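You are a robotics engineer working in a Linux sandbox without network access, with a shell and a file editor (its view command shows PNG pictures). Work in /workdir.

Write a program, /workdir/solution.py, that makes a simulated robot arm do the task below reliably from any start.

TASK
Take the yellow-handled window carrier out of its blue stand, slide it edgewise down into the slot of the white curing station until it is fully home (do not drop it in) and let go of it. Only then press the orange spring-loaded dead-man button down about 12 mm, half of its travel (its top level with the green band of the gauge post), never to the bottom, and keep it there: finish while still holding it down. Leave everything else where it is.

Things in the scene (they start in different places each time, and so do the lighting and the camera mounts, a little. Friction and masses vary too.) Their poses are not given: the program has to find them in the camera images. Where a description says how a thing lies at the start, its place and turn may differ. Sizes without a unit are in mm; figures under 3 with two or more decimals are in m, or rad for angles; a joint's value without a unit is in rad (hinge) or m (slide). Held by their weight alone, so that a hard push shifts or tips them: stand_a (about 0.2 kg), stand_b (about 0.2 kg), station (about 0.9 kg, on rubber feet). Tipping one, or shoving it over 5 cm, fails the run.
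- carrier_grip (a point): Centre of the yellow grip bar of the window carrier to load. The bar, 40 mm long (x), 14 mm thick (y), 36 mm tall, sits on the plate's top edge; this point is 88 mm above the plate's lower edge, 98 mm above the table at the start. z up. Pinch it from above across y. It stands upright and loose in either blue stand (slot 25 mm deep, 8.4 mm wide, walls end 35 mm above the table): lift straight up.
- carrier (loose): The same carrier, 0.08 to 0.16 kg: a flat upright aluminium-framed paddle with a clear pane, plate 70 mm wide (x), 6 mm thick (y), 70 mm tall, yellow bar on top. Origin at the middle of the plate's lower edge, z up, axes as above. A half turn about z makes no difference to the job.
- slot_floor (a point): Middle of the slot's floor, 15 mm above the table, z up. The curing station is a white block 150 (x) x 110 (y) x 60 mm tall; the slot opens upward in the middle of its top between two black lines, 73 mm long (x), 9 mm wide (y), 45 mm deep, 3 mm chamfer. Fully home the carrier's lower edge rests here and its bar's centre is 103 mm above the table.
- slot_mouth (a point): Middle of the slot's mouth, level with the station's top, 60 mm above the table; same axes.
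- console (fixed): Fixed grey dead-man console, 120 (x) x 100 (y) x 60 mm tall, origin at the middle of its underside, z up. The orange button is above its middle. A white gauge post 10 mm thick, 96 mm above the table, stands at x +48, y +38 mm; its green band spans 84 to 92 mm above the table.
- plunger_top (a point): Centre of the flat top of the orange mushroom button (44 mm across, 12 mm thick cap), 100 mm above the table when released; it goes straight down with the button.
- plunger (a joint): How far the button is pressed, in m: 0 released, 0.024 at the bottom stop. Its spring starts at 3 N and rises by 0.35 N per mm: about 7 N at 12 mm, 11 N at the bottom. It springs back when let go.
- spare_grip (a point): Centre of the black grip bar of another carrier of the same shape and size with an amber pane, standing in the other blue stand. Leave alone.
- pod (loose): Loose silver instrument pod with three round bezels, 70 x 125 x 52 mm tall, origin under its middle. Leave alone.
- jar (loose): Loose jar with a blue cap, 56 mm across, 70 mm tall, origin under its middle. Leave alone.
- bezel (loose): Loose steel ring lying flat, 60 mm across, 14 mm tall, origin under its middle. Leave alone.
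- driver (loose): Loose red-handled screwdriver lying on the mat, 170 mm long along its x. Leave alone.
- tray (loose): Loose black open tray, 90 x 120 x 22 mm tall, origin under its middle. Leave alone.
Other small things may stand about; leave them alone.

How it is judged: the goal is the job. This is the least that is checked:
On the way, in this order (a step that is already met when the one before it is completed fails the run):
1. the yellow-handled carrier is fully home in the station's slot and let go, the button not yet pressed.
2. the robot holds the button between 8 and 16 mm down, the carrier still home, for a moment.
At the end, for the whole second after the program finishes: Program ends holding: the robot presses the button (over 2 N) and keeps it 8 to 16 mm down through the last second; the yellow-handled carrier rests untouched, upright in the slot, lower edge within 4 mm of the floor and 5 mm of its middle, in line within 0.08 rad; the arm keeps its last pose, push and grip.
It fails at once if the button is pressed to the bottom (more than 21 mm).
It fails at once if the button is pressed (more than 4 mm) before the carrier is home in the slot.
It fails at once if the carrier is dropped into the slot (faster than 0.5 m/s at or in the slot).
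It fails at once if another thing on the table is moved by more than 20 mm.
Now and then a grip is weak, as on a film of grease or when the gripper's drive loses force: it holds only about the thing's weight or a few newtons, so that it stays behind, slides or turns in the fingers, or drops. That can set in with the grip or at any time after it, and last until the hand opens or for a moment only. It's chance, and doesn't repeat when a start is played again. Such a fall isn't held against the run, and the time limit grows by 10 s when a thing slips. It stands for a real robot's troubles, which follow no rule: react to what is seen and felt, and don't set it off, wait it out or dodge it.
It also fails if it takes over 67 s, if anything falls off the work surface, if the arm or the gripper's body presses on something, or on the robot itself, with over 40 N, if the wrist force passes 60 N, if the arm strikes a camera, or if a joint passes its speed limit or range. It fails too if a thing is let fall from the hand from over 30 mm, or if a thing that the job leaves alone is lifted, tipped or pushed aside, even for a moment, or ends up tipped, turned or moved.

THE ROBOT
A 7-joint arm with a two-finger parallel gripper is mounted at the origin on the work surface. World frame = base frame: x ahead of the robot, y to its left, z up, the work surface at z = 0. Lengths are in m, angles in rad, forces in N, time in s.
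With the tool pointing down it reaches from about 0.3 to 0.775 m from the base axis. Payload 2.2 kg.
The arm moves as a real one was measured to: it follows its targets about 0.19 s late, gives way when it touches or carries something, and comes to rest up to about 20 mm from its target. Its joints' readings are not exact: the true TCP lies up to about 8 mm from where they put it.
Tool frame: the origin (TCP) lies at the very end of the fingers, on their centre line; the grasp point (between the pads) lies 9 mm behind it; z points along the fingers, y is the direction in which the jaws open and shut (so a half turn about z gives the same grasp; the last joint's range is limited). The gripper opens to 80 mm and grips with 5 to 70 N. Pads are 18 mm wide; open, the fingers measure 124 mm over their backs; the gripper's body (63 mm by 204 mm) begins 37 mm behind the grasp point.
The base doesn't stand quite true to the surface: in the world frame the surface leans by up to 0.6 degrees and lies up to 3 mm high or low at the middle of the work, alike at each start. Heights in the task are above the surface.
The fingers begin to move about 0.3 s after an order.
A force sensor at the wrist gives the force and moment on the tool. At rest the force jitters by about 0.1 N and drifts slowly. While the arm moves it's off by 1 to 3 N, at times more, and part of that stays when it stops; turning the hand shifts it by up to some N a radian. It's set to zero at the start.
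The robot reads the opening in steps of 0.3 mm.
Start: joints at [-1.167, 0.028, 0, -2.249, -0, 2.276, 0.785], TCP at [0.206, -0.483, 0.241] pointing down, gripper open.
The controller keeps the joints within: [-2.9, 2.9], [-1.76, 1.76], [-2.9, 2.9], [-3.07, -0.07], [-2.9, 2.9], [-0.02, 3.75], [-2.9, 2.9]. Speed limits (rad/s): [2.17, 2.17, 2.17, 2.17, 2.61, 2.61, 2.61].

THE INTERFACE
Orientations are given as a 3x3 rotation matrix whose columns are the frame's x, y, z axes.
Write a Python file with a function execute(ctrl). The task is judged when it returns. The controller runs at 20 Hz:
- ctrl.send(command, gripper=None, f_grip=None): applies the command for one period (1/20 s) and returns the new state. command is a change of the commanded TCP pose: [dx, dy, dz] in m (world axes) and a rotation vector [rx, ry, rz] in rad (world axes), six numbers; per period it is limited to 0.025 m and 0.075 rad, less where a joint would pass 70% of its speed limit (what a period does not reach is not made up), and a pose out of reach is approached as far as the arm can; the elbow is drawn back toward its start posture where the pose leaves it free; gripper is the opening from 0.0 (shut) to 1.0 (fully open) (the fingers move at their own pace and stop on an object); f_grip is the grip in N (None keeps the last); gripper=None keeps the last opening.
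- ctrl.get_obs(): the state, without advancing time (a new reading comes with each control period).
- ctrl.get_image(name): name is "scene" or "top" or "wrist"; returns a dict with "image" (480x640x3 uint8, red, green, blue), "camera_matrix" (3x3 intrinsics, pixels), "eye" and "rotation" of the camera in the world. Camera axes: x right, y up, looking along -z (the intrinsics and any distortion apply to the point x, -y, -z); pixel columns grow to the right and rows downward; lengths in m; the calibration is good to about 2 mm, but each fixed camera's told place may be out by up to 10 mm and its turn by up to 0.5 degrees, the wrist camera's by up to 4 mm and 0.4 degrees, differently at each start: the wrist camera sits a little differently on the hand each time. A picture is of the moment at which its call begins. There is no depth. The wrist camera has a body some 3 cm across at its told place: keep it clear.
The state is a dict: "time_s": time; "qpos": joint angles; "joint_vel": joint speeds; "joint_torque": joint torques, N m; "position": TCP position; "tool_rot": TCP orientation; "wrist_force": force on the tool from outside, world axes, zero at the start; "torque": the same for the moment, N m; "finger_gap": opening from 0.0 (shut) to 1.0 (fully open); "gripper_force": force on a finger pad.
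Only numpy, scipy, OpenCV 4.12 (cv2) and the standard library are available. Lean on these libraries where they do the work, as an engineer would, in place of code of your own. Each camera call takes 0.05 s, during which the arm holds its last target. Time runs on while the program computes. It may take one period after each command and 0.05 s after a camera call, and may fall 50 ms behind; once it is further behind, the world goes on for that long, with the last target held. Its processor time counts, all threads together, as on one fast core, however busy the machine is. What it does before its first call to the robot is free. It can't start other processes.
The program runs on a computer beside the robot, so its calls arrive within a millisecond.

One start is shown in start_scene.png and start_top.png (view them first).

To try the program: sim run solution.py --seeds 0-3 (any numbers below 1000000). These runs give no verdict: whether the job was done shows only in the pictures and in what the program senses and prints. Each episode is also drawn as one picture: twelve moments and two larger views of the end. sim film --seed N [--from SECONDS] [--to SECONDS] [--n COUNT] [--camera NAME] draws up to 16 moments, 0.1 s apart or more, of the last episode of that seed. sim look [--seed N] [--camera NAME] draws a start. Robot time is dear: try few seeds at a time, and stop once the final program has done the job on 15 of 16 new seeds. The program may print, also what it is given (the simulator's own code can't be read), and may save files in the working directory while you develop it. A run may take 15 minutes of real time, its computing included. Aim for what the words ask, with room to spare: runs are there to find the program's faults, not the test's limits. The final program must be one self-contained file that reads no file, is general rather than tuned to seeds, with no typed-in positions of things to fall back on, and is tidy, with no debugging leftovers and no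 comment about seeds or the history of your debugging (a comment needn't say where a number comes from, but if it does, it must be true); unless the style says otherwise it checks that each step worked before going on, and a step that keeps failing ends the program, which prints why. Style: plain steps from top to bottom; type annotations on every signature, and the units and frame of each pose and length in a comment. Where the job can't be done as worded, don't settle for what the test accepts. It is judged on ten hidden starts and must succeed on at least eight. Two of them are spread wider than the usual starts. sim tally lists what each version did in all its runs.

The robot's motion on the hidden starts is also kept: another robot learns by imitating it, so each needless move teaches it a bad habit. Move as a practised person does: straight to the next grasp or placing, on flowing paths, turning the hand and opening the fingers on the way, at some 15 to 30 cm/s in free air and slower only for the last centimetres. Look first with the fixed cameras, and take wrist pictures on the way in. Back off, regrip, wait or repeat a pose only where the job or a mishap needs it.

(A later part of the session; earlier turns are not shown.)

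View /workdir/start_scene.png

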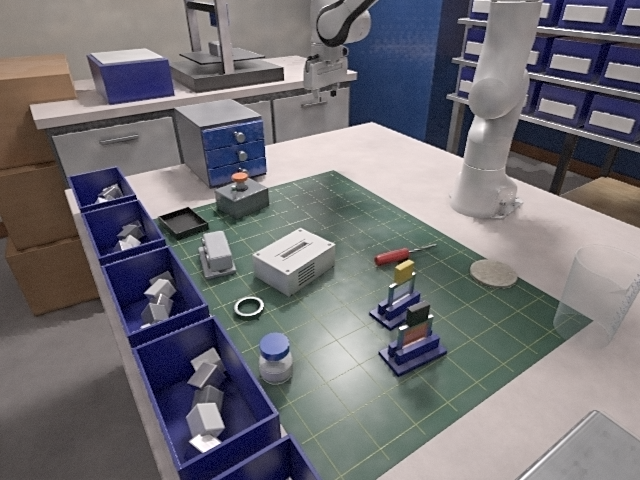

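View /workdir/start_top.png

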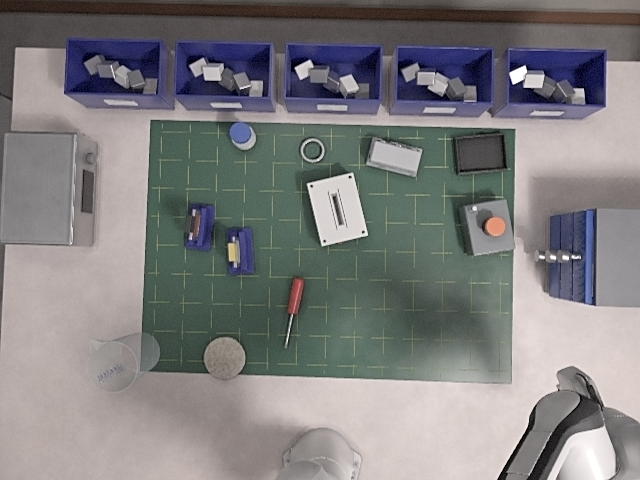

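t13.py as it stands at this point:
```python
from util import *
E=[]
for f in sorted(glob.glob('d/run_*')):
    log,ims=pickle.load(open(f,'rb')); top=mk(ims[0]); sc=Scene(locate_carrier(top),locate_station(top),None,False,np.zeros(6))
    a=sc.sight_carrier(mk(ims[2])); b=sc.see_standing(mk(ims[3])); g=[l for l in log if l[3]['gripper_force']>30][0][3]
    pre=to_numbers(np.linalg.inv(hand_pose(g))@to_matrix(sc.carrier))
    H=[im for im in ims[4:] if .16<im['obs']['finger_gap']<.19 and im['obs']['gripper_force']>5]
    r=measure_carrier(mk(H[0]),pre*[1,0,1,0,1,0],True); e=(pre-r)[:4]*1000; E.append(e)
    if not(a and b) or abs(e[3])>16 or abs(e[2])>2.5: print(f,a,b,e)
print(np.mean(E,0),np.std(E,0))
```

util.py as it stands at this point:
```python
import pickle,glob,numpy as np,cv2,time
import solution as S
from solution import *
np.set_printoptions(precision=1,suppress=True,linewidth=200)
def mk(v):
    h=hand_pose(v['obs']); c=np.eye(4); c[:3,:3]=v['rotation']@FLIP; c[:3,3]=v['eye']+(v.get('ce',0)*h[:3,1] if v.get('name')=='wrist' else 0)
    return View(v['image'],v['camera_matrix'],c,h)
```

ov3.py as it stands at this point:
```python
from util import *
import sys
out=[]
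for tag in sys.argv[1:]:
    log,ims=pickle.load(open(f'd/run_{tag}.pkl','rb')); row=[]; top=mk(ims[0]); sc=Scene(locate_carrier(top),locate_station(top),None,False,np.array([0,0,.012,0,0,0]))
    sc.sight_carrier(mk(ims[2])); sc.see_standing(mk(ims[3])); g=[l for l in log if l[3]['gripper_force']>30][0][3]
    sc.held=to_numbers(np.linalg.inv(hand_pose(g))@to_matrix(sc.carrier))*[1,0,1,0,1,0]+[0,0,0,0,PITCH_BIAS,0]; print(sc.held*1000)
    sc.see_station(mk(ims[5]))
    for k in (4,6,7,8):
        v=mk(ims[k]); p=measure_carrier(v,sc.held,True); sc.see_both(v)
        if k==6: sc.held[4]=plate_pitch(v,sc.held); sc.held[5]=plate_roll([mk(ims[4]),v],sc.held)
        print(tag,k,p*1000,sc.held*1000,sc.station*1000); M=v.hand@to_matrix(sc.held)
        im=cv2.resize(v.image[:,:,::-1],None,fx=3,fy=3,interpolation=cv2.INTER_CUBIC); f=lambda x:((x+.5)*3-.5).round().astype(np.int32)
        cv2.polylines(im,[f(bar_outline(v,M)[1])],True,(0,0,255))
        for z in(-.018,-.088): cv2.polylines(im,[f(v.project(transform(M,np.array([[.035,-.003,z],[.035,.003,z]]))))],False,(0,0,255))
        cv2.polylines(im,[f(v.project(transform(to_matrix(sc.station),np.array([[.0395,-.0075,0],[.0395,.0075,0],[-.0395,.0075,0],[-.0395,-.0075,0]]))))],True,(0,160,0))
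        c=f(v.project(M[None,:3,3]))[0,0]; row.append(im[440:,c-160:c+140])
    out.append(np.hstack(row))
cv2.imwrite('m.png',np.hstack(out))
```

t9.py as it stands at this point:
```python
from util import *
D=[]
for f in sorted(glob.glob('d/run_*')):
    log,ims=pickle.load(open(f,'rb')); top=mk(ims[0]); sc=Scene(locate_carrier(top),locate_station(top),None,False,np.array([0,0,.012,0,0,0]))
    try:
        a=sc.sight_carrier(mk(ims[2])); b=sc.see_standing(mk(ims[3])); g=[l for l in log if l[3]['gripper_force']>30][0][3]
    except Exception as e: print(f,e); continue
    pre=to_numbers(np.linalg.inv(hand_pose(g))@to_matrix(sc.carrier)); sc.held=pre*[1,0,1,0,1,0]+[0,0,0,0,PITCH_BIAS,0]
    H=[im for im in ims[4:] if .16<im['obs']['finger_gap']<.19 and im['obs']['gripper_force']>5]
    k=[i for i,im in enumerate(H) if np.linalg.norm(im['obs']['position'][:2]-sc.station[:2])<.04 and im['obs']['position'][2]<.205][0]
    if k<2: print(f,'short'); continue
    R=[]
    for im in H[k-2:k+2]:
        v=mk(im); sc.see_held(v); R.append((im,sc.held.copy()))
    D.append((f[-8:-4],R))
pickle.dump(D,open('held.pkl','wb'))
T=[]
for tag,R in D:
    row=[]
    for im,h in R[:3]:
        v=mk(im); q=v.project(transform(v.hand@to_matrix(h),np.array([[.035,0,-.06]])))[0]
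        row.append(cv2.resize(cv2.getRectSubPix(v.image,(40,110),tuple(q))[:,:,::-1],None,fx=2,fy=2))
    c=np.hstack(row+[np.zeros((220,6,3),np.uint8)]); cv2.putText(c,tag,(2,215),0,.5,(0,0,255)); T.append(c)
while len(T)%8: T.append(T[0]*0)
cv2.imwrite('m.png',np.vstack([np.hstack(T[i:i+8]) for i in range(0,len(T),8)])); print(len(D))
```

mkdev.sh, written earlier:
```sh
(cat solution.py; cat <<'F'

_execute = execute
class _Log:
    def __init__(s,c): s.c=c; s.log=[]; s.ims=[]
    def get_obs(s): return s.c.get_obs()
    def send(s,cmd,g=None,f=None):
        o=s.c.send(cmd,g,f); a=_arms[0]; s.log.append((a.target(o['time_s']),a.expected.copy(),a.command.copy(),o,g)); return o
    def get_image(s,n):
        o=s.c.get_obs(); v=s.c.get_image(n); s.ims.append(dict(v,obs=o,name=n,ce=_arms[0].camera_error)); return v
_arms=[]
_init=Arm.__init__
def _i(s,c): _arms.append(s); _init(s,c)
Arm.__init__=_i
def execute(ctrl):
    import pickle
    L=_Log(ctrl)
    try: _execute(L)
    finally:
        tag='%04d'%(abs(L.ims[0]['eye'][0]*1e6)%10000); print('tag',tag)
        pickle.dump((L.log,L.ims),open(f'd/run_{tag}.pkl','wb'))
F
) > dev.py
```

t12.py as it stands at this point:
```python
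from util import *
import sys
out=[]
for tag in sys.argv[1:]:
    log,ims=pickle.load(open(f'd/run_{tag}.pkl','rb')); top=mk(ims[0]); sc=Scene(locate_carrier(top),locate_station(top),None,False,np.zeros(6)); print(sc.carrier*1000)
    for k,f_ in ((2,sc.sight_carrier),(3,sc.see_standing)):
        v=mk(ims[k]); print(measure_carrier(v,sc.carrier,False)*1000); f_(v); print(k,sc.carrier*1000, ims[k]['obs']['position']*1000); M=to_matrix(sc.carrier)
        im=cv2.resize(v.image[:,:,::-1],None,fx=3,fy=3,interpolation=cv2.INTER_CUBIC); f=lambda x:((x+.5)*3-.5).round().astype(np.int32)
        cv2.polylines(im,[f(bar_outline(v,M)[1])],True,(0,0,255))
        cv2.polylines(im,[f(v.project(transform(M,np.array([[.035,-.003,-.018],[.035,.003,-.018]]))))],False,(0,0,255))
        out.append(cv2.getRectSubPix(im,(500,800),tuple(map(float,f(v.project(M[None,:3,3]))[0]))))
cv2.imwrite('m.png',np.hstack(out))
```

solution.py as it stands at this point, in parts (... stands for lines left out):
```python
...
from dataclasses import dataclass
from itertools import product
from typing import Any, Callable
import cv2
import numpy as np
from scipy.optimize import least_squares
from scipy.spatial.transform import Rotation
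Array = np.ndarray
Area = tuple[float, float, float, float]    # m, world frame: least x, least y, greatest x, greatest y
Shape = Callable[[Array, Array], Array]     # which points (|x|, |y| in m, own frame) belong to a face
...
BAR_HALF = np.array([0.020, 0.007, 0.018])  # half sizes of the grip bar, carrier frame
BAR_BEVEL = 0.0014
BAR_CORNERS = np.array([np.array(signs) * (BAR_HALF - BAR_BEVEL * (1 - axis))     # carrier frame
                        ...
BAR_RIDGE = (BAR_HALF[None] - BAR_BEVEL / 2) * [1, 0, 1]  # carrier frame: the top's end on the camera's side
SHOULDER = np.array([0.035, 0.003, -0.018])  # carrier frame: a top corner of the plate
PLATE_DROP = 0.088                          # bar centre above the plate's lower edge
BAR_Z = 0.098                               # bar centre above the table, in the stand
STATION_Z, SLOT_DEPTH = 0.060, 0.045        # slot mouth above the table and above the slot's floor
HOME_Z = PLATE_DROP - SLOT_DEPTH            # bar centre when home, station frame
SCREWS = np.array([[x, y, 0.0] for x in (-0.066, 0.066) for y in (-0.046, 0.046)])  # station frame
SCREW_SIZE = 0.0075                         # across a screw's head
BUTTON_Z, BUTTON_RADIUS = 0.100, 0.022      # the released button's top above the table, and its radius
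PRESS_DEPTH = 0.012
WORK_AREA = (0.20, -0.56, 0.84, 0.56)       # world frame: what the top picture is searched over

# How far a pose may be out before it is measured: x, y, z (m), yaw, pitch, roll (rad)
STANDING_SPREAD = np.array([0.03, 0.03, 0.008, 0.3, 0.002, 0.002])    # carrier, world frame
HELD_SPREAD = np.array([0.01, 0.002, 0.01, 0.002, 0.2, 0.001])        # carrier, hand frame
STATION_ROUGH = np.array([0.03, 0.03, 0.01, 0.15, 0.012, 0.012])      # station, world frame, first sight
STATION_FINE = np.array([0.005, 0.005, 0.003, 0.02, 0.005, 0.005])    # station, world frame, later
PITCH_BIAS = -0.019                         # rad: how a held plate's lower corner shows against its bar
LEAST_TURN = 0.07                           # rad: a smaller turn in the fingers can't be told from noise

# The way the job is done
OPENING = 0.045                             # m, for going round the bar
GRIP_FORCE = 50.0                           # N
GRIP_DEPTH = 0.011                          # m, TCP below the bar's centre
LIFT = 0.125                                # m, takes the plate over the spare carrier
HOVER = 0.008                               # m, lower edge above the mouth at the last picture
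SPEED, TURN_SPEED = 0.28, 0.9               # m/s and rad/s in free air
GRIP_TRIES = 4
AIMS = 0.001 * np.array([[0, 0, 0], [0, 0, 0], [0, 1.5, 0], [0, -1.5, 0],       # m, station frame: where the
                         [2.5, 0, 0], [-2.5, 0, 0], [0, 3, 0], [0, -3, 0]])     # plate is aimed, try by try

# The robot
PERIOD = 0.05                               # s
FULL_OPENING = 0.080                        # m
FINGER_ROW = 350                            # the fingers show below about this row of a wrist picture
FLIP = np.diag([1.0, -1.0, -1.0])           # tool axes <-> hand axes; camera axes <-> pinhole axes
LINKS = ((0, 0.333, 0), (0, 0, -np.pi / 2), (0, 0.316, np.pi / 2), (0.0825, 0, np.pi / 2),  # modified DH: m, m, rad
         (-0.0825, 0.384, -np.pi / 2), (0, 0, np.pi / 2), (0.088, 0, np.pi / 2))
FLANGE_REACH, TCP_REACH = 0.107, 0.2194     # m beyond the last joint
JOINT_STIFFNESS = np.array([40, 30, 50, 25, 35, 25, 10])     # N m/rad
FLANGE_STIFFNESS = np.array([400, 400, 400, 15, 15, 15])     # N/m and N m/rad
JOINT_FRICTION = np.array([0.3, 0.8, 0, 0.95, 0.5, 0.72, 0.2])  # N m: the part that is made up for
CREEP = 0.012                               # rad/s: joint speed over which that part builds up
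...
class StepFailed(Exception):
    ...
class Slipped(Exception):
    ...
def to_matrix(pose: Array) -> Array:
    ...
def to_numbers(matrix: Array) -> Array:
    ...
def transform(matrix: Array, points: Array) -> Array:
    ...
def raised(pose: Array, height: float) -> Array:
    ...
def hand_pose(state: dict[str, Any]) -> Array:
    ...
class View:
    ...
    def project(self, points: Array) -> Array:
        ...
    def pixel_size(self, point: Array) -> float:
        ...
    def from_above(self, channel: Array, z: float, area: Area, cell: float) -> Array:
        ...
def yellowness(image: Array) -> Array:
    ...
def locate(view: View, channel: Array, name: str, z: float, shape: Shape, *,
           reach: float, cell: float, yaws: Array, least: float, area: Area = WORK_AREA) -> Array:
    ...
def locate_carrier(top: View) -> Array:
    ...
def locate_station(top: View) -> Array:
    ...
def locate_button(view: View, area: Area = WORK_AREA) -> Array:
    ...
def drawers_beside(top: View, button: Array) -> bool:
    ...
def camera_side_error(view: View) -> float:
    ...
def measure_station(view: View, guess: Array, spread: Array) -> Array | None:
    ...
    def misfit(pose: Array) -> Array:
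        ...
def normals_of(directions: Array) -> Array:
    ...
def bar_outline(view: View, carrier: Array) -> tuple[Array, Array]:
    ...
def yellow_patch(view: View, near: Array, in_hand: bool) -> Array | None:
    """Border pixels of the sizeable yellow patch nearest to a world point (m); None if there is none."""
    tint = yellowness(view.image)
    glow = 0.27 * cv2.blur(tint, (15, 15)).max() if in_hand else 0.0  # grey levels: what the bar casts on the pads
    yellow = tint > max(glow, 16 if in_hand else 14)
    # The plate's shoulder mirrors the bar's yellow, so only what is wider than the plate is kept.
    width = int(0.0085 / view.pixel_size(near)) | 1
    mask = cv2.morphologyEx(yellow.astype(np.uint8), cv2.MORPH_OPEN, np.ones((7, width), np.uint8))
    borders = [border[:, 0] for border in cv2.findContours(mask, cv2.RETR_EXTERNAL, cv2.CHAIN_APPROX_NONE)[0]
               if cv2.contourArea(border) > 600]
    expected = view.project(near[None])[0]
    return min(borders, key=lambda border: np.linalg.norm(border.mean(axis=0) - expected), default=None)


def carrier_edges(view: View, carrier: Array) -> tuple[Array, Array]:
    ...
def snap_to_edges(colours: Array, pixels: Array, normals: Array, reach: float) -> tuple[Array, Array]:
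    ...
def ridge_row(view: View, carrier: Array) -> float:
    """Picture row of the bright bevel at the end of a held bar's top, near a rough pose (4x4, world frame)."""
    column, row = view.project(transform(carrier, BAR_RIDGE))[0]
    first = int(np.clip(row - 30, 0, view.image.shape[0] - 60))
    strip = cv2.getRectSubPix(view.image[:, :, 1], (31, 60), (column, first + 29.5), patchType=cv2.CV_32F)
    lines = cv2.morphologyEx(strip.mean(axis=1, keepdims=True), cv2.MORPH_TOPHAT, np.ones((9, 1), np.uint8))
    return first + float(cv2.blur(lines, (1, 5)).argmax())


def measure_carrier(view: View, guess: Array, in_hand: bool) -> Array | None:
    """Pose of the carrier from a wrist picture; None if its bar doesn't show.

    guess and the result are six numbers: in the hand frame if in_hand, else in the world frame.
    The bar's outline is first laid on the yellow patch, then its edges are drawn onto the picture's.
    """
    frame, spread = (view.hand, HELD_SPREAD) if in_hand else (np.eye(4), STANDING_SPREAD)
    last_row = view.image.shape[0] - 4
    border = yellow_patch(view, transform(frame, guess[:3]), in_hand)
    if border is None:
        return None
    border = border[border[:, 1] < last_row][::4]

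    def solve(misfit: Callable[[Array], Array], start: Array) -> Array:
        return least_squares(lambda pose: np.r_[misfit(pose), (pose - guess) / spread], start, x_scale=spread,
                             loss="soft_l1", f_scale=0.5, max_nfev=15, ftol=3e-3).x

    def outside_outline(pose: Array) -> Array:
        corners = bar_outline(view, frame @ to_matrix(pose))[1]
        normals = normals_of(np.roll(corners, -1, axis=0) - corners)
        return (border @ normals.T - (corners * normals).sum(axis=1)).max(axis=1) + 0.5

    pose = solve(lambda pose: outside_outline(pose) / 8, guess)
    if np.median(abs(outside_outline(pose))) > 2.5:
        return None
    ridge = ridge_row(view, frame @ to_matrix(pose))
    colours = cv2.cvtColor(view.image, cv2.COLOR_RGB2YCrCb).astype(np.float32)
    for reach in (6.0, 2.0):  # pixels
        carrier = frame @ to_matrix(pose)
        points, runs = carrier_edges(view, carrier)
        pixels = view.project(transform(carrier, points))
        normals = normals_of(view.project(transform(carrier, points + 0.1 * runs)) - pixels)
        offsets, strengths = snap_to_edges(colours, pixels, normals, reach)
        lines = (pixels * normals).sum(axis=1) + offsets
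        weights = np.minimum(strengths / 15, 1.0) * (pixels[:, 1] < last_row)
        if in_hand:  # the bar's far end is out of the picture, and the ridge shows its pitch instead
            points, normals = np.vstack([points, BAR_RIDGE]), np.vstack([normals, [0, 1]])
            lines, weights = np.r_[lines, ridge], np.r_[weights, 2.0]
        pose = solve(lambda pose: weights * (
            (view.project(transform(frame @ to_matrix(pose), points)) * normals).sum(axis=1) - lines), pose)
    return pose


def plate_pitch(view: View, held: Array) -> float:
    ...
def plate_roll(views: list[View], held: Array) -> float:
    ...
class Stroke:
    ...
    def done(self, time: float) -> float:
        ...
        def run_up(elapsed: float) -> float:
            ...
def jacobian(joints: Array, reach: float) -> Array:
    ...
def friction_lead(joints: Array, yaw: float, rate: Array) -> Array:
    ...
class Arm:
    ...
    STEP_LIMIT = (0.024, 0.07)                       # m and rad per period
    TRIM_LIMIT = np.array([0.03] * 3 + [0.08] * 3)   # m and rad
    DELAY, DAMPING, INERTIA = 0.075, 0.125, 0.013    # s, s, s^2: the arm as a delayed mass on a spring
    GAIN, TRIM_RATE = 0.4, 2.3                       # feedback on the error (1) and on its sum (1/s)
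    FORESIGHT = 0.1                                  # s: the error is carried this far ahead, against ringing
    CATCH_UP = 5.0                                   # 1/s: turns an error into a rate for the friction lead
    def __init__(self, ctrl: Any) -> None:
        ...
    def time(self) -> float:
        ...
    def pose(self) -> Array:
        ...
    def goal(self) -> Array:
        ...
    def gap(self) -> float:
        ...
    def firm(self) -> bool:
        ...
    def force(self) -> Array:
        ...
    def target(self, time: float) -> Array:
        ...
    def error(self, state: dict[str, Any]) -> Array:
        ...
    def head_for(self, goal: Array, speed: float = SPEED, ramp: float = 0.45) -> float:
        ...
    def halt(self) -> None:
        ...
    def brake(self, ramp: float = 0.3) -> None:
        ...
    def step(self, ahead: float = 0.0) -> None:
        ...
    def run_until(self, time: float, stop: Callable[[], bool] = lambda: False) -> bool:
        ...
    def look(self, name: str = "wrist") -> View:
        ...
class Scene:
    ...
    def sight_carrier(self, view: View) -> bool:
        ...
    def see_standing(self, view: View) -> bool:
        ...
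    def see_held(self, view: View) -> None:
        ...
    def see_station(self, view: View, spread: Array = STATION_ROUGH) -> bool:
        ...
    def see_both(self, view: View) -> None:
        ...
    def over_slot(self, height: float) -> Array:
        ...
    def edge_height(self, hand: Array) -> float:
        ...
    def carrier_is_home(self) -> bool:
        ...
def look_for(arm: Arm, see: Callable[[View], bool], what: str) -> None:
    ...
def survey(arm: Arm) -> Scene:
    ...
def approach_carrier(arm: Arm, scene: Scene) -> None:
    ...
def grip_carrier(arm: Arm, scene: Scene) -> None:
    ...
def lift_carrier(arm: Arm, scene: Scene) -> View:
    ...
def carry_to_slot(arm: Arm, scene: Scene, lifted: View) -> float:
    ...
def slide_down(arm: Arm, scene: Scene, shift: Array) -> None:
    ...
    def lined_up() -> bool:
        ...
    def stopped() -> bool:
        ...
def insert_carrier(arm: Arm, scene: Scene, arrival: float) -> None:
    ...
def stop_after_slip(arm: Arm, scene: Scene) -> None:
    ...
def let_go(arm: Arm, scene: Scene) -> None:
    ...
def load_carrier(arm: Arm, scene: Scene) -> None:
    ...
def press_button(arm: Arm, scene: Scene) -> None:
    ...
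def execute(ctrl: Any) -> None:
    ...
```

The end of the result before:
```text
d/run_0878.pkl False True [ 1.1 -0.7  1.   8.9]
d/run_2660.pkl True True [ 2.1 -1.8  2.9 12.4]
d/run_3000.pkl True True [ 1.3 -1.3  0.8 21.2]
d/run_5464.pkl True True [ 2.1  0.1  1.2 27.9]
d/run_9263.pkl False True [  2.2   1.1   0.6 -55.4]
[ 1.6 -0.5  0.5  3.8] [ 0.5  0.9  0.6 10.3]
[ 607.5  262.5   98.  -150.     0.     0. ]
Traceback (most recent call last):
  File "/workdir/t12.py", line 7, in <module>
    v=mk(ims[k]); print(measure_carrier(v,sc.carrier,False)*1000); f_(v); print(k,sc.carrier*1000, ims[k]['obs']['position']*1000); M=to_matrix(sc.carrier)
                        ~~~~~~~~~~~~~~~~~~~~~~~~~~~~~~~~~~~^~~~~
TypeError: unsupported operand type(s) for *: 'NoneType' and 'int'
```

```bash
cd /workdir && sed -i 's/print(measure_carrier(v,sc.carrier,False)\*1000); /bd=yellow_patch(v,sc.carrier[:3],False); /; s/^        out.append/        if bd is not None: cv2.polylines(im,[f(bd)],True,(255,0,255))\n        out.append/' t12.py && python t12.py 9263 0878 5464
```

View /workdir/m.png

```text
[ 607.5  262.5   98.  -150.     0.     0. ]
2 [ 607.5  262.5   98.  -150.     0.     0. ] [589.3 229.9 179.3]
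3 [ 624.5  278.4  101.5 -221.7   -0.     0. ] [598.2 244.8 175.7]
[477.5 387.5  98.  150.    0.    0. ]
2 [477.5 387.5  98.  150.    0.    0. ] [467.5 355.9 178.5]
3 [481.5 398.7 106.7  37.8  -0.    0. ] [479.3 394.9 152.1]
[ 550.  130.   98. -150.    0.    0.]
2 [552.2 131.4  98.  -99.6   0.    0. ] [531.6 102.3 180.6]
3 [554.5 130.8 106.  -94.4   0.    0. ] [551.6 131.6 152.1]
```

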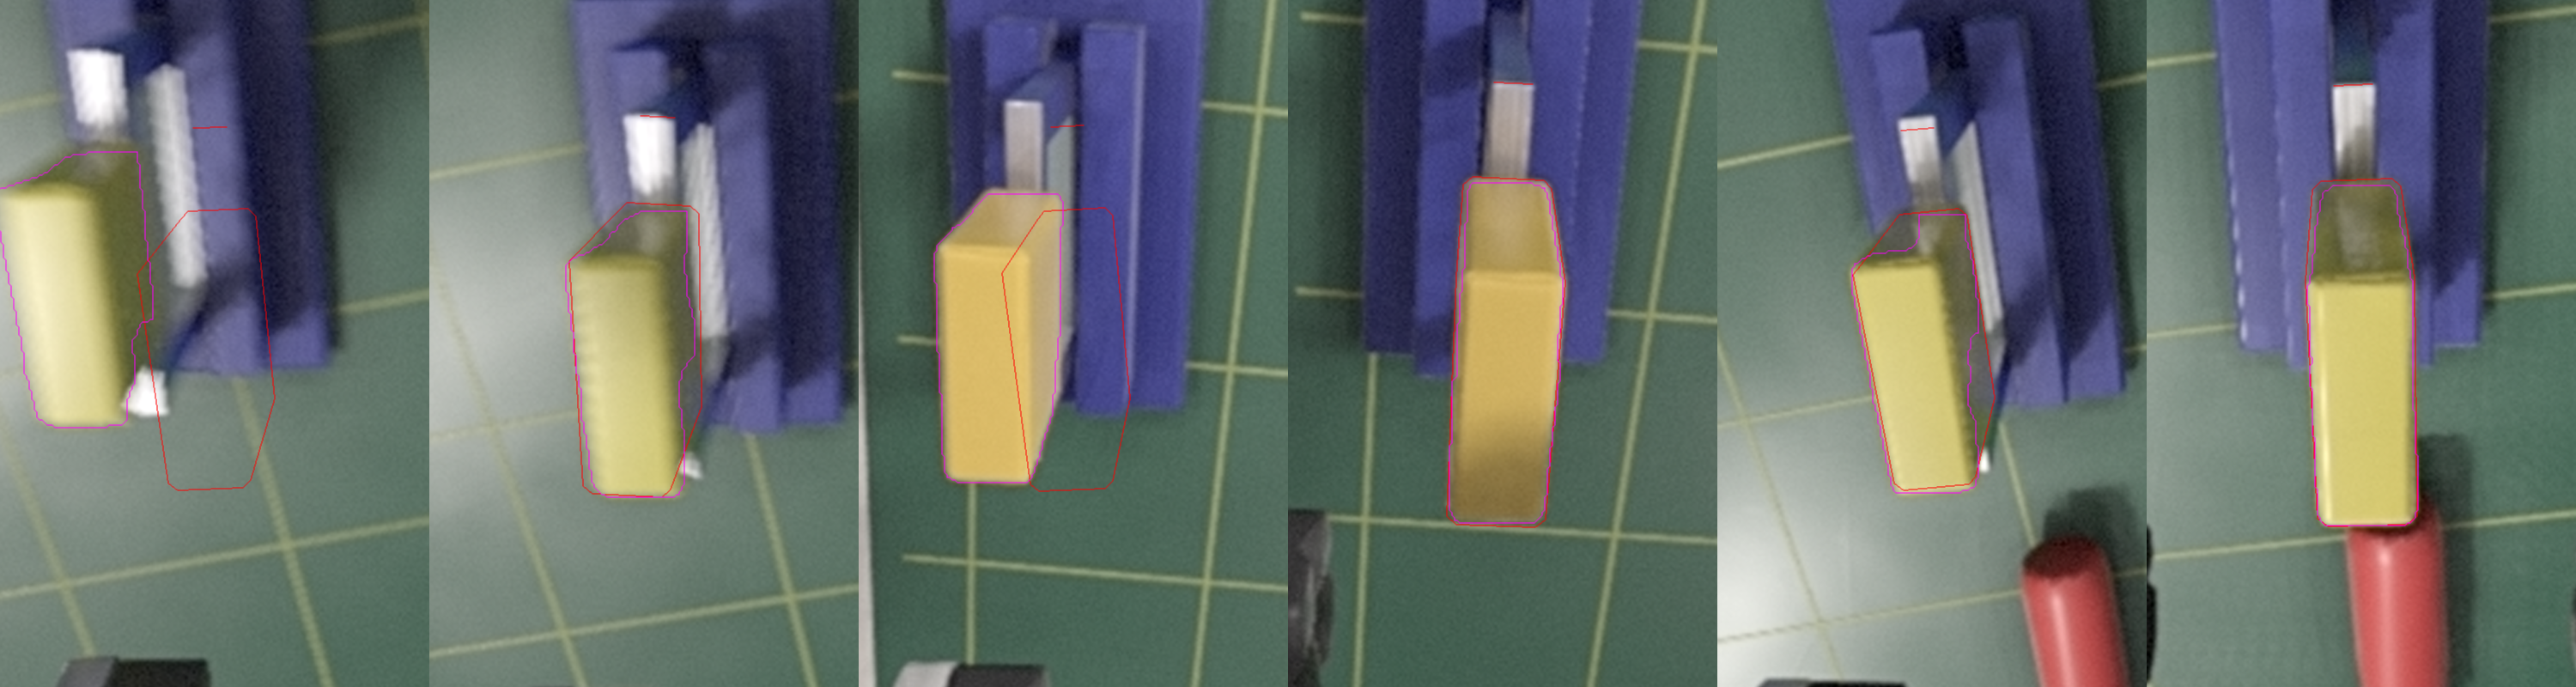

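```bash
cd /workdir && python - <<'E'
s=open('solution.py').read()
def rep(a,b):
    global s
    assert s.count(a)==1,a
    s=s.replace(a,b)
rep('''    pose = solve(lambda pose: outside_outline(pose) / 8, guess)
''','''    pose = guess.copy()
    if not in_hand:  # the whole bar shows, so the fit can start from the patch's middle
        offset = border.mean(axis=0) - view.project(guess[None, :3])[0]  # pixels
        pose[:3] += view.camera[:3, :2] @ offset * view.pixel_size(guess[:3])
    pose = solve(lambda pose: outside_outline(pose) / 8, pose)
''')
rep('''    glow = 0.27 * cv2.blur(tint, (15, 15)).max() if in_hand else 0.0  # grey levels: what the bar casts on the pads
    yellow = tint > max(glow, 16 if in_hand else 14)
''','''    # Grey levels. A held bar casts its glow on the pads, and a standing one may have its end in deep shade.
    yellow = tint > (max(0.27 * cv2.blur(tint, (15, 15)).max(), 16) if in_hand else 14)
''')
open('solution.py','w').write(s)
E
python t13.py
cat > t14.py <<'E'
from util import *
r=np.random.default_rng(0); bad=0;N=0;E=[]
for f in sorted(glob.glob('d/run_*')):
    log,ims=pickle.load(open(f,'rb')); c=locate_carrier(mk(ims[0])); v=mk(ims[2]); R=[]
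    for i in range(4):
        sc=Scene(c+r.uniform(-1,1,6)*[.02,.02,0,.15,0,0],c,None,False,np.zeros(6)); ok=sc.sight_carrier(v); N+=1; bad+=not ok
        if ok: R.append(sc.carrier)
        else: print(f)
    if R: E.append(np.ptp(R,axis=0)*1000)
    H=[i for i,im in enumerate(ims) if .16<im['obs']['finger_gap']<.19 and im['obs']['gripper_force']>5]
print(bad,N,np.max(E,0),np.median(E,0))
E
python t14.py; awk 'length>120' solution.py
```

```text
d/run_2660.pkl True True [ 2.1 -1.8  2.9 12.4]
d/run_3000.pkl True True [ 1.3 -1.3  0.8 20.9]
d/run_5464.pkl True True [ 2.1  0.1  1.2 27.9]
d/run_9263.pkl True True [  2.1   1.1   0.6 -56.3]
[ 1.6 -0.5  0.5  3.6] [ 0.5  0.9  0.6 10.3]
0 232 [ 0.5  0.2  0.  22.3  0.   0. ] [0.  0.  0.  1.3 0.  0. ]
```

```bash
cd /workdir && sim run solution.py --seeds 200-207 2>&1
```

```text
seed 200: ran (17.15 s, 0.05 s of it while the program computed)
  peaks (forces smoothed over 0.04 s; joint_speed as a share of its limit): {'wrist_N': 7.83, 'joint_speed': 0.38}
  printed:
    The carrier is home and the button is held 12.1 mm down with 7.9 N.
seed 201: ran (17.55 s, 0.05 s of it while the program computed)
  peaks (forces smoothed over 0.04 s; joint_speed as a share of its limit): {'wrist_N': 8.16, 'joint_speed': 0.5}
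  printed:
    The carrier is home and the button is held 11.8 mm down with 7.1 N.
seed 202: ran (17.5 s)
  peaks (forces smoothed over 0.04 s; joint_speed as a share of its limit): {'wrist_N': 7.87, 'joint_speed': 0.48}
  printed:
    The carrier is home and the button is held 12.0 mm down with 7.4 N.
seed 203: ran (20.7 s)
  peaks (forces smoothed over 0.04 s; joint_speed as a share of its limit): {'wrist_N': 8.52, 'joint_speed': 0.37}
  printed:
    The carrier stopped short of the slot's floor.
    The carrier stopped short of the slot's floor.
    The carrier is home and the button is held 11.7 mm down with 6.6 N.
seed 204: ran (16.95 s)
  peaks (forces smoothed over 0.04 s; joint_speed as a share of its limit): {'wrist_N': 7.56, 'joint_speed': 0.5}
  printed:
    The carrier is home and the button is held 12.1 mm down with 7.5 N.
seed 205: ran (16.4 s, 0.05 s of it while the program computed)
  peaks (forces smoothed over 0.04 s; joint_speed as a share of its limit): {'wrist_N': 7.35, 'joint_speed': 0.23}
  printed:
    The carrier is home and the button is held 12.0 mm down with 7.8 N.
seed 206: ran (20.1 s, 0.05 s of it while the program computed)
  peaks (forces smoothed over 0.04 s; joint_speed as a share of its limit): {'wrist_N': 7.48, 'joint_speed': 0.4}
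  printed:
    The grip on the carrier slipped.
    The carrier is home and the button is held 12.0 mm down with 7.6 N.
seed 207: ran (17.2 s, 0.05 s of it while the program computed)
  peaks (forces smoothed over 0.04 s; joint_speed as a share of its limit): {'wrist_N': 7.78, 'joint_speed': 0.28}
  printed:
    The carrier is home and the button is held 12.1 mm down with 7.3 N.
seed 200 drawn, picture: /workdir/pics/film_123_200.png
seed 201 drawn, picture: /workdir/pics/film_123_201.png
seed 202 drawn, picture: /workdir/pics/film_123_202.png
seed 203 drawn, picture: /workdir/pics/film_123_203.png
seed 204 drawn, picture: /workdir/pics/film_123_204.png
seed 205 drawn, picture: /workdir/pics/film_123_205.png
seed 206 drawn, picture: /workdir/pics/film_123_206.png
seed 207 drawn, picture: /workdir/pics/film_123_207.png
8 run
```

```bash
cd /workdir && sh mkdev.sh && sim run dev.py --seeds 203 2>&1 | grep -v -e drawn -e printed | tee o.txt; T=$(grep tag o.txt | awk '{print $2}'); sed -i 's/(4,6,7,8)/(4,6,7,8,9,10,11,12)[:len(ims)-7]/' ov3.py; python ov3.py $T
```

View /workdir/m.png

```text
seed 203: ran (16.35 s, 0.05 s of it while the program computed)
  peaks (forces smoothed over 0.04 s; joint_speed as a share of its limit): {'wrist_N': 7.39, 'joint_speed': 0.34}
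    7.25 carrier True [ -1.1   0.4  -4.2  -9.2 -57.   -0.5] 50
    7.95 carrier True [ -0.2  -0.2  -0.3  -1.3 -60.2  -0.4] 50
    10.45 mouth [ 0.7 -0.7] maxF [1.3 1.1 3.9] [-1.4  0.5  4.3] h -46.3
       rel [ 1.2 -0.9 42.8] False
    The carrier is home and the button is held 11.8 mm down with 6.5 N.
    tag 3321
1 run
[ -0.8   0.   11.8   0.  -20.4   0. ]
3321 4 [-2.8 -0.2 11.3  0.9  0.4  0.4] [ -2.8  -0.2  11.3   0.  -20.4   0. ] [ 587.7 -191.6   61.7  147.2   -7.9  -15.1]
3321 6 [ -3.9   0.1   7.1  -3.6 -77.8  -0.3] [ -3.9   0.1   7.1   0.  -27.7   6. ] [ 586.6 -190.2   60.1  145.8  -10.9  -14.1]
3321 7 [ -4.    0.2   6.8  -7.3 -80.9   5.5] [ -4.    0.2   6.8   0.  -27.7   6. ] [ 586.3 -189.2   60.3  145.7  -10.9  -14.1]
3321 8 [ -4.1   0.    6.6  -3.5 -10.9  -0.1] [ -4.1   0.    6.6   0.  -27.7   6. ] [ 585.7 -187.7   60.4  148.6  -11.   -14.1]
```

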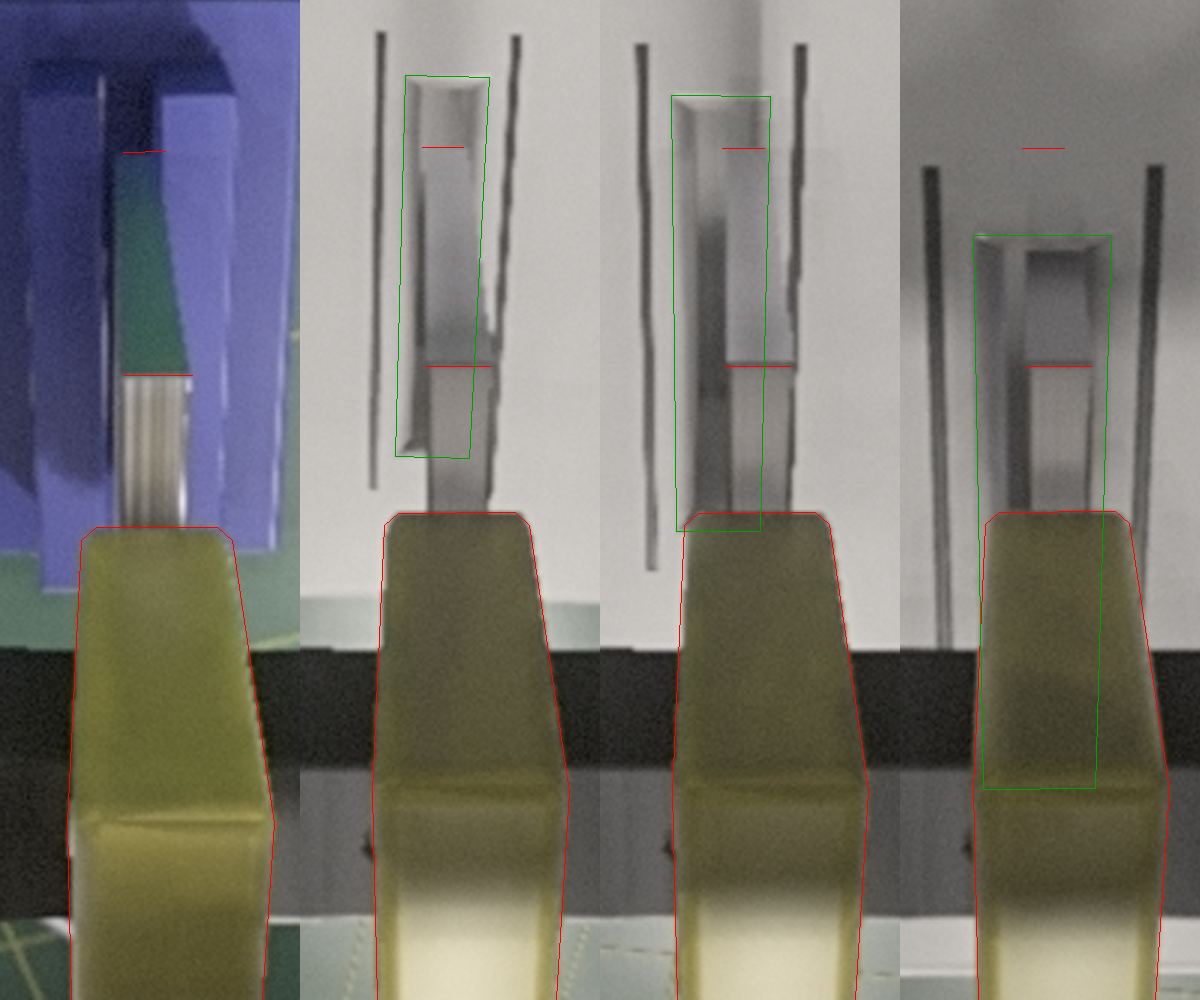

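```bash
cd /workdir && python t9.py && cat > t15.py <<'E'
from util import *
D=pickle.load(open('held.pkl','rb')); T=[]
for tag,R in D:
    im,h=R[2]; v=mk(im); h=h.copy(); h[4]=-.019; h[4]=plate_pitch(v,h); row=[]
    for im,hh in (R[0],R[2]):
        v=mk(im); M=v.hand@to_matrix(np.r_[hh[:4],h[4],0]); q=v.project(transform(M,BAR_RIDGE))[0]; r=ridge_row(v,M)
        c=cv2.resize(cv2.getRectSubPix(v.image,(80,60),tuple(q))[:,:,::-1],None,fx=1.5,fy=1.5); c[45,:12]=(0,0,255); c[int(np.clip(45+1.5*(r-q[1]),0,89)),-12:]=(255,0,255); row.append(c)
    c=np.hstack(row); cv2.putText(c,tag,(2,12),0,.45,(0,0,255)); T.append(c)
while len(T)%7: T.append(T[0]*0)
cv2.imwrite('m.png',np.vstack([np.hstack(T[i:i+7]) for i in range(0,len(T),7)]))
E
python t15.py
```

View /workdir/m.png

```text
59
```

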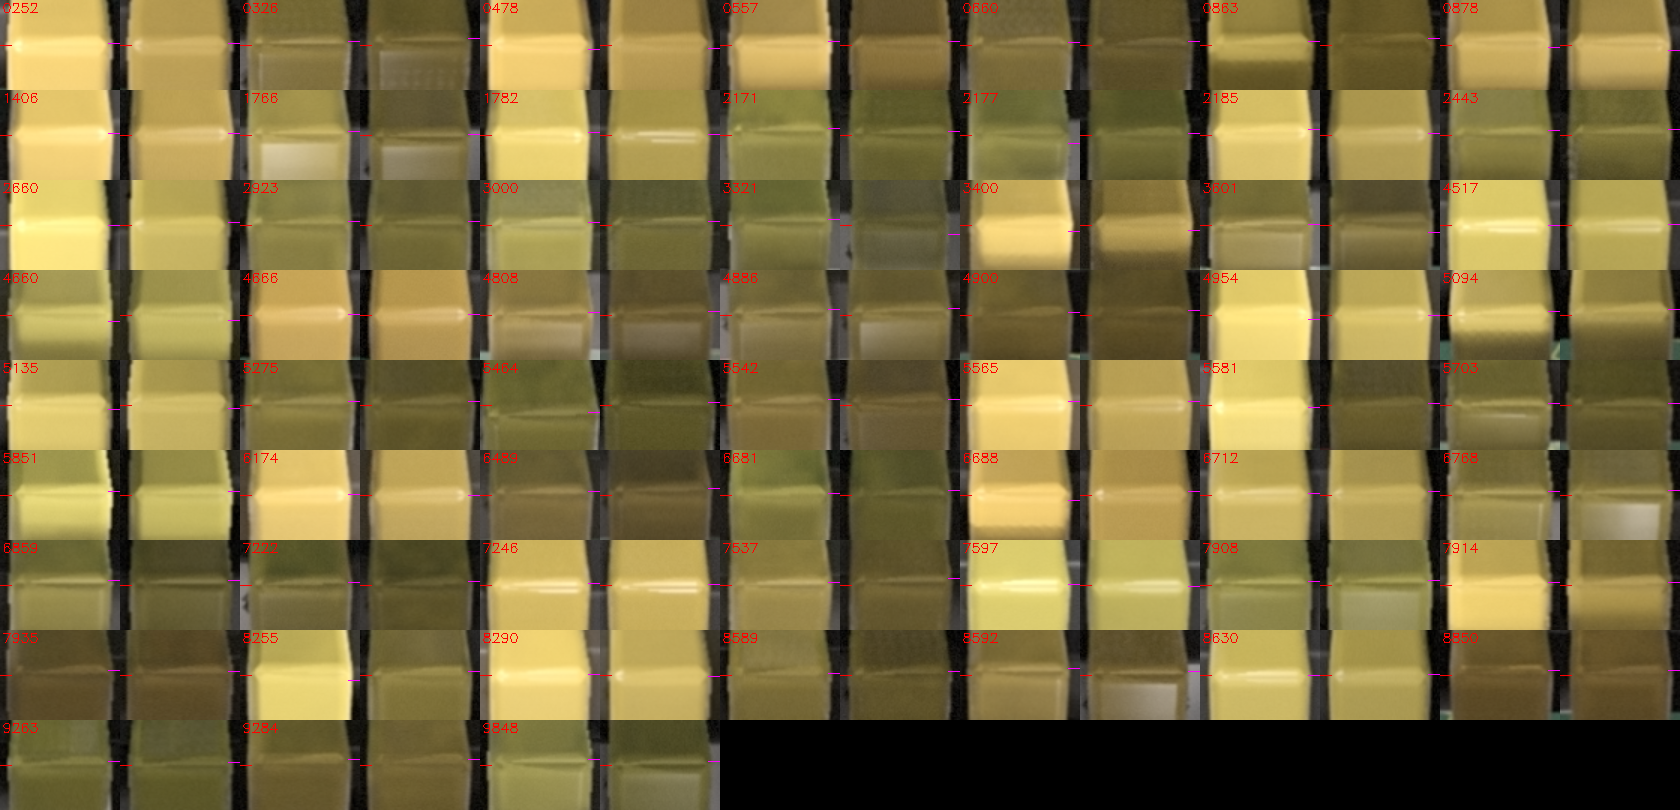

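```bash
cd /workdir && cat > t16.py <<'E'
from util import *
D=pickle.load(open('held.pkl','rb')); C=[]
for tag,R in D:
    im,h=R[2]; v=mk(im); h=h.copy(); h[4]=-.019; h[4]=plate_pitch(v,h)
    for k,(im,hh) in enumerate(R):
        if tag in('5464','3321') and k<2: continue
        C.append((tag,mk(im),np.r_[hh[:4],h[4],0]))
def mkr(w,ker,bl,wd=31,step=0):
    def ridge_row(view,carrier):
        column,row=view.project(transform(carrier,BAR_RIDGE))[0]
        first=int(np.clip(row-30,0,view.image.shape[0]-60))
        strip=cv2.getRectSubPix(view.image,(wd,60),(column,first+29.5),patchType=cv2.CV_32F)@np.float32(w)
        lines=cv2.morphologyEx(strip.mean(axis=1,keepdims=True),cv2.MORPH_TOPHAT,np.ones((ker,1),np.uint8))
        return first+float(cv2.blur(lines,(1,bl)).argmax())
    return ridge_row
from multiprocessing import Pool
def ev(a):
    S.ridge_row=mkr(*a)
    e=np.array([measure_carrier(v,h,True)[4]-h[4] for t,v,h in C])*1000; o=np.argsort(-abs(e))[:5]
    return '%s mean %.1f sd %.1f'%(a,e.mean(),e.std()),[(C[i][0],int(e[i])) for i in o]
with Pool(4) as p:
    for r in p.map(ev,[(w,k,b) for w in((0,1,0),(0,1,-.5),(0,1,-1),(.5,.5,-.7),(0,1,-.3)) for k,b in((9,5),(13,7),(17,9),(7,5))]): print(*r)
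E
python t16.py
```

```text
((0, 1, 0), 9, 5) mean 7.7 sd 16.0 [('3321', -52), ('3321', -50), ('0878', -41), ('2177', -37), ('3601', -37)]
((0, 1, 0), 13, 7) mean -1.2 sd 20.8 [('3321', -60), ('4886', -56), ('4886', -53), ('0878', -51), ('4808', -50)]
((0, 1, 0), 17, 9) mean -6.4 sd 20.5 [('1766', -75), ('1766', -74), ('1766', -72), ('6768', -70), ('1766', -70)]
((0, 1, 0), 7, 5) mean 9.5 sd 14.4 [('3321', -50), ('2177', -37), ('3601', -37), ('3601', -37), ('3400', -33)]
((0, 1, -0.5), 9, 5) mean 7.3 sd 17.0 [('0878', -46), ('3321', -45), ('0878', -41), ('2177', -37), ('3601', -37)]
((0, 1, -0.5), 13, 7) mean -5.2 sd 22.6 [('6768', -63), ('1766', -60), ('1766', -59), ('2177', -48), ('7914', -48)]
((0, 1, -0.5), 17, 9) mean -6.9 sd 20.2 [('6768', -63), ('1766', -60), ('1766', -59), ('6768', -57), ('8592', -57)]
((0, 1, -0.5), 7, 5) mean 9.7 sd 15.4 [('0878', -46), ('3321', -45), ('2177', -37), ('3601', -37), ('3601', -37)]
((0, 1, -1), 9, 5) mean -10.5 sd 46.2 [('5094', 237), ('0557', 230), ('7222', 225), ('8290', -224), ('8630', -80)]
((0, 1, -1), 13, 7) mean -15.2 sd 46.8 [('5094', 237), ('8850', 227), ('7222', 225), ('1782', -181), ('9263', 109)]
((0, 1, -1), 17, 9) mean -20.7 sd 49.8 [('0557', 230), ('8850', 227), ('7222', 225), ('1782', -191), ('1782', -181)]
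((0, 1, -1), 7, 5) mean -8.8 sd 43.9 [('5094', 237), ('0557', 230), ('8290', -224), ('7246', 91), ('8630', -80)]
((0.5, 0.5, -0.7), 9, 5) mean 1.5 sd 23.8 [('7597', -59), ('7597', -54), ('1766', -50), ('2177', -48), ('7914', -48)]
((0.5, 0.5, -0.7), 13, 7) mean -8.0 sd 25.8 [('0252', -74), ('4517', -71), ('7597', -65), ('3000', -54), ('4900', -52)]
((0.5, 0.5, -0.7), 17, 9) mean -11.5 sd 23.6 [('4517', -79), ('0252', -74), ('7597', -65), ('7914', -61), ('6681', -61)]
((0.5, 0.5, -0.7), 7, 5) mean 7.5 sd 19.4 [('7597', -59), ('0878', -46), ('8290', -42), ('5581', -42), ('0878', -41)]
((0, 1, -0.3), 9, 5) mean 7.3 sd 16.7 [('3321', -52), ('0878', -46), ('3321', -43), ('0878', -41), ('2177', -37)]
((0, 1, -0.3), 13, 7) mean -3.2 sd 21.6 [('1766', -69), ('1766', -67), ('4886', -56), ('3321', -52), ('4808', -50)]
((0, 1, -0.3), 17, 9) mean -7.1 sd 20.1 [('1766', -72), ('6768', -70), ('1766', -69), ('1766', -67), ('6768', -62)]
((0, 1, -0.3), 7, 5) mean 9.6 sd 14.8 [('3321', -43), ('2177', -37), ('3601', -37), ('3601', -37), ('3400', -33)]
```

View /workdir/pics/film_123_203.png

```bash
cd /workdir && cat > t17.py <<'E'
from util import *
D=pickle.load(open('held.pkl','rb'))
for tag,R in D:
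    o=[]
    for k in (0,2,3):
        im,h=R[k]; v=mk(im); o.append([plate_pitch(v,np.r_[h[:4],p,plate_roll([mk(R[0][0])],h)])*1000 for p in (-.0371,-.0191,-.0011)])
    o=np.array(o); un=np.isclose(o,[-37.1,-19.1,-1.1]); o[un]=np.nan
    if un[1].any() or np.nanmax(abs(o[1]-np.nanmedian(o[0])))>10: print(tag,*o)
E
python t17.py 2>/dev/null
```

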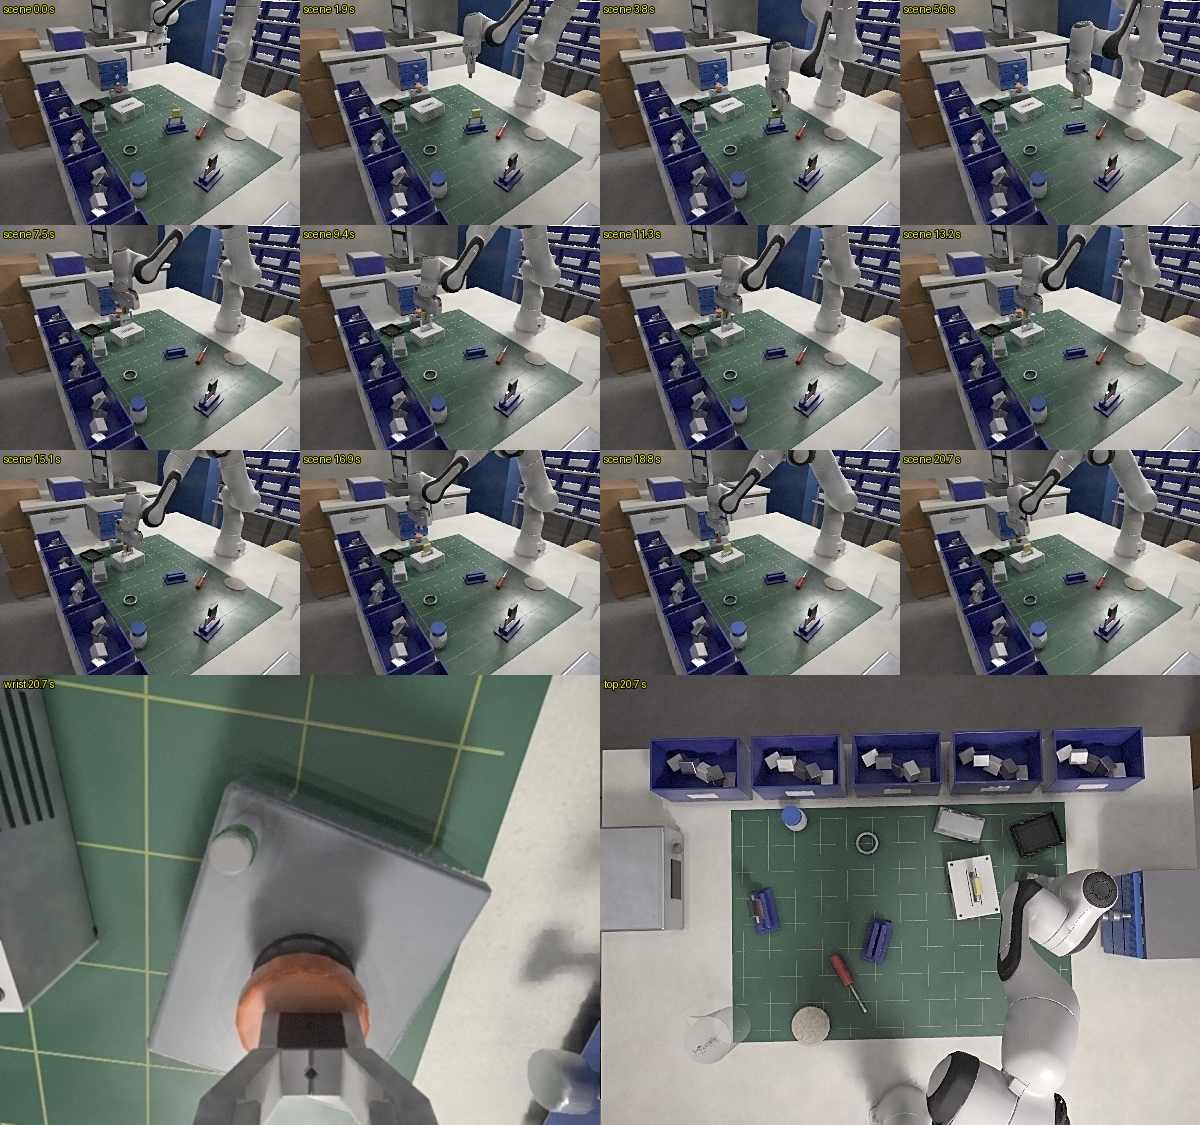

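```text
3321 [  nan -17.7   nan] [nan nan nan] [nan nan nan]
3400 [-20.1   nan -19.5] [-20.1   nan -19.5] [-22.9 -23.4 -22.4]
5464 [-16.3 -16.5 -15.4] [17.9 18.9 18.6] [-60.8 -60.   16.1]
5565 [-17.5 -17.7 -17.9] [-18.9   nan -19.3] [-20.3 -20.5 -19.3]
7908 [-21.6 -20.5 -20.8] [-18.9   nan -19.3] [-20.2 -20.5 -20.8]
8290 [-18.7   nan -19.5] [-20.1   nan -19.5] [-18.7   nan -19.5]
8592 [-18.8   nan -19.4] [  nan   nan -28.2] [-29.9 -30.6 -29.7]
9284 [-18.9   nan -19.3] [-18.8   nan -19.4] [-18.8   nan -18. ]
9848 [-21.5 -20.5 -20.9] [  nan -23.4 -22.4] [-24.3 -24.8 -23.9]
```

```bash
cd /workdir && python - <<'E'
s=open('solution.py').read()
def rep(a,b):
    global s
    assert s.count(a)==1,a
    s=s.replace(a,b)
rep("cv2.MORPH_TOPHAT, np.ones((9, 1), np.uint8))","cv2.MORPH_TOPHAT, np.ones((7, 1), np.uint8))")
rep("LEAST_TURN = 0.07 ","LEAST_TURN = 0.09 ")
i=s.index("AIMS = "); j=s.index("\n\n# The robot")
s=s[:i]+'''AIMS = 0.001 * np.array([                   # m, station frame: where the plate is aimed, try by try
    [0, 0, 0], [0, 0, 0], [0, 1.5, 0], [0, -1.5, 0], [2.5, 0, 0], [-2.5, 0, 0],
    [5, 0, 0], [-5, 0, 0], [0, 3, 0], [0, -3, 0]])'''+s[j:]
open('solution.py','w').write(s)
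E
awk 'length>120' solution.py; sed -n 40,66p solution.py; sim run solution.py --seeds 300-307 2>&1 | grep -v -e printed
```

```text
# How far a pose may be out before it is measured: x, y, z (m), yaw, pitch, roll (rad)
STANDING_SPREAD = np.array([0.03, 0.03, 0.008, 0.3, 0.002, 0.002])    # carrier, world frame
HELD_SPREAD = np.array([0.01, 0.002, 0.01, 0.002, 0.2, 0.001])        # carrier, hand frame
STATION_ROUGH = np.array([0.03, 0.03, 0.01, 0.15, 0.012, 0.012])      # station, world frame, first sight
STATION_FINE = np.array([0.005, 0.005, 0.003, 0.02, 0.005, 0.005])    # station, world frame, later
PITCH_BIAS = -0.019                         # rad: how a held plate's lower corner shows against its bar
LEAST_TURN = 0.09                           # rad: a smaller turn in the fingers can't be told from noise

# The way the job is done
OPENING = 0.045                             # m, for going round the bar
GRIP_FORCE = 50.0                           # N
GRIP_DEPTH = 0.011                          # m, TCP below the bar's centre
LIFT = 0.125                                # m, takes the plate over the spare carrier
HOVER = 0.008                               # m, lower edge above the mouth at the last picture
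SPEED, TURN_SPEED = 0.28, 0.9               # m/s and rad/s in free air
GRIP_TRIES = 4
AIMS = 0.001 * np.array([                   # m, station frame: where the plate is aimed, try by try
    [0, 0, 0], [0, 0, 0], [0, 1.5, 0], [0, -1.5, 0], [2.5, 0, 0], [-2.5, 0, 0],
    [5, 0, 0], [-5, 0, 0], [0, 3, 0], [0, -3, 0]])

# The robot
PERIOD = 0.05                               # s
FULL_OPENING = 0.080                        # m
FINGER_ROW = 350                            # the fingers show below about this row of a wrist picture
FLIP = np.diag([1.0, -1.0, -1.0])           # tool axes <-> hand axes; camera axes <-> pinhole axes
LINKS = ((0, 0.333, 0), (0, 0, -np.pi / 2), (0, 0.316, np.pi / 2), (0.0825, 0, np.pi / 2),  # modified DH: m, m, rad
         (-0.0825, 0.384, -np.pi / 2), (0, 0, np.pi / 2), (0.088, 0, np.pi / 2))
seed 300: ran (32.86 s, 0.06 s of it while the program computed)
  peaks (forces smoothed over 0.04 s; joint_speed as a share of its limit): {'wrist_N': 16.13, 'joint_speed': 0.36}
    The carrier stopped short of the slot's floor.
    The carrier stopped short of the slot's floor.
    The carrier stopped short of the slot's floor.
    The carrier stopped short of the slot's floor.
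    The carrier stopped short of the slot's floor.
    The carrier stopped short of the slot's floor.
    The carrier stopped short of the slot's floor.
    The carrier stopped short of the slot's floor.
    The carrier stopped short of the slot's floor.
    The carrier stopped short of the slot's floor.
    Stopped: the carrier keeps catching on the slot.
seed 301: ran (18.3 s, 0.05 s of it while the program computed)
  peaks (forces smoothed over 0.04 s; joint_speed as a share of its limit): {'wrist_N': 7.52, 'joint_speed': 0.42}
    The carrier is home and the button is held 11.9 mm down with 7.5 N.
seed 302: ran (16.91 s, 0.06 s of it while the program computed)
  peaks (forces smoothed over 0.04 s; joint_speed as a share of its limit): {'wrist_N': 7.89, 'joint_speed': 0.29}
    The carrier is home and the button is held 12.2 mm down with 7.2 N.
seed 303: ran (17.0 s, 0.05 s of it while the program computed)
  peaks (forces smoothed over 0.04 s; joint_speed as a share of its limit): {'wrist_N': 7.78, 'joint_speed': 0.45}
    The carrier is home and the button is held 12.0 mm down with 7.2 N.
seed 304: ran (17.11 s, 0.06 s of it while the program computed)
  peaks (forces smoothed over 0.04 s; joint_speed as a share of its limit): {'wrist_N': 7.86, 'joint_speed': 0.32}
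    The carrier is home and the button is held 12.3 mm down with 7.6 N.
seed 305: ran (17.5 s, 0.05 s of it while the program computed)
  peaks (forces smoothed over 0.04 s; joint_speed as a share of its limit): {'wrist_N': 7.66, 'joint_speed': 0.36}
    The carrier is home and the button is held 12.0 mm down with 7.2 N.
seed 306: ran (18.95 s, 0.05 s of it while the program computed)
  peaks (forces smoothed over 0.04 s; joint_speed as a share of its limit): {'wrist_N': 7.6, 'joint_speed': 0.31}
    The grip on the carrier slipped.
    The carrier is home and the button is held 12.0 mm down with 7.6 N.
seed 307: ran (17.0 s, 0.05 s of it while the program computed)
  peaks (forces smoothed over 0.04 s; joint_speed as a share of its limit): {'wrist_N': 8.03, 'joint_speed': 0.29}
    The carrier is home and the button is held 12.2 mm down with 7.8 N.
seed 300 drawn, picture: /workdir/pics/film_132_300.png
seed 301 drawn, picture: /workdir/pics/film_132_301.png
seed 302 drawn, picture: /workdir/pics/film_132_302.png
seed 303 drawn, picture: /workdir/pics/film_132_303.png
seed 304 drawn, picture: /workdir/pics/film_132_304.png
seed 305 drawn, picture: /workdir/pics/film_132_305.png
seed 306 drawn, picture: /workdir/pics/film_132_306.png
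seed 307 drawn, picture: /workdir/pics/film_132_307.png
8 run
```

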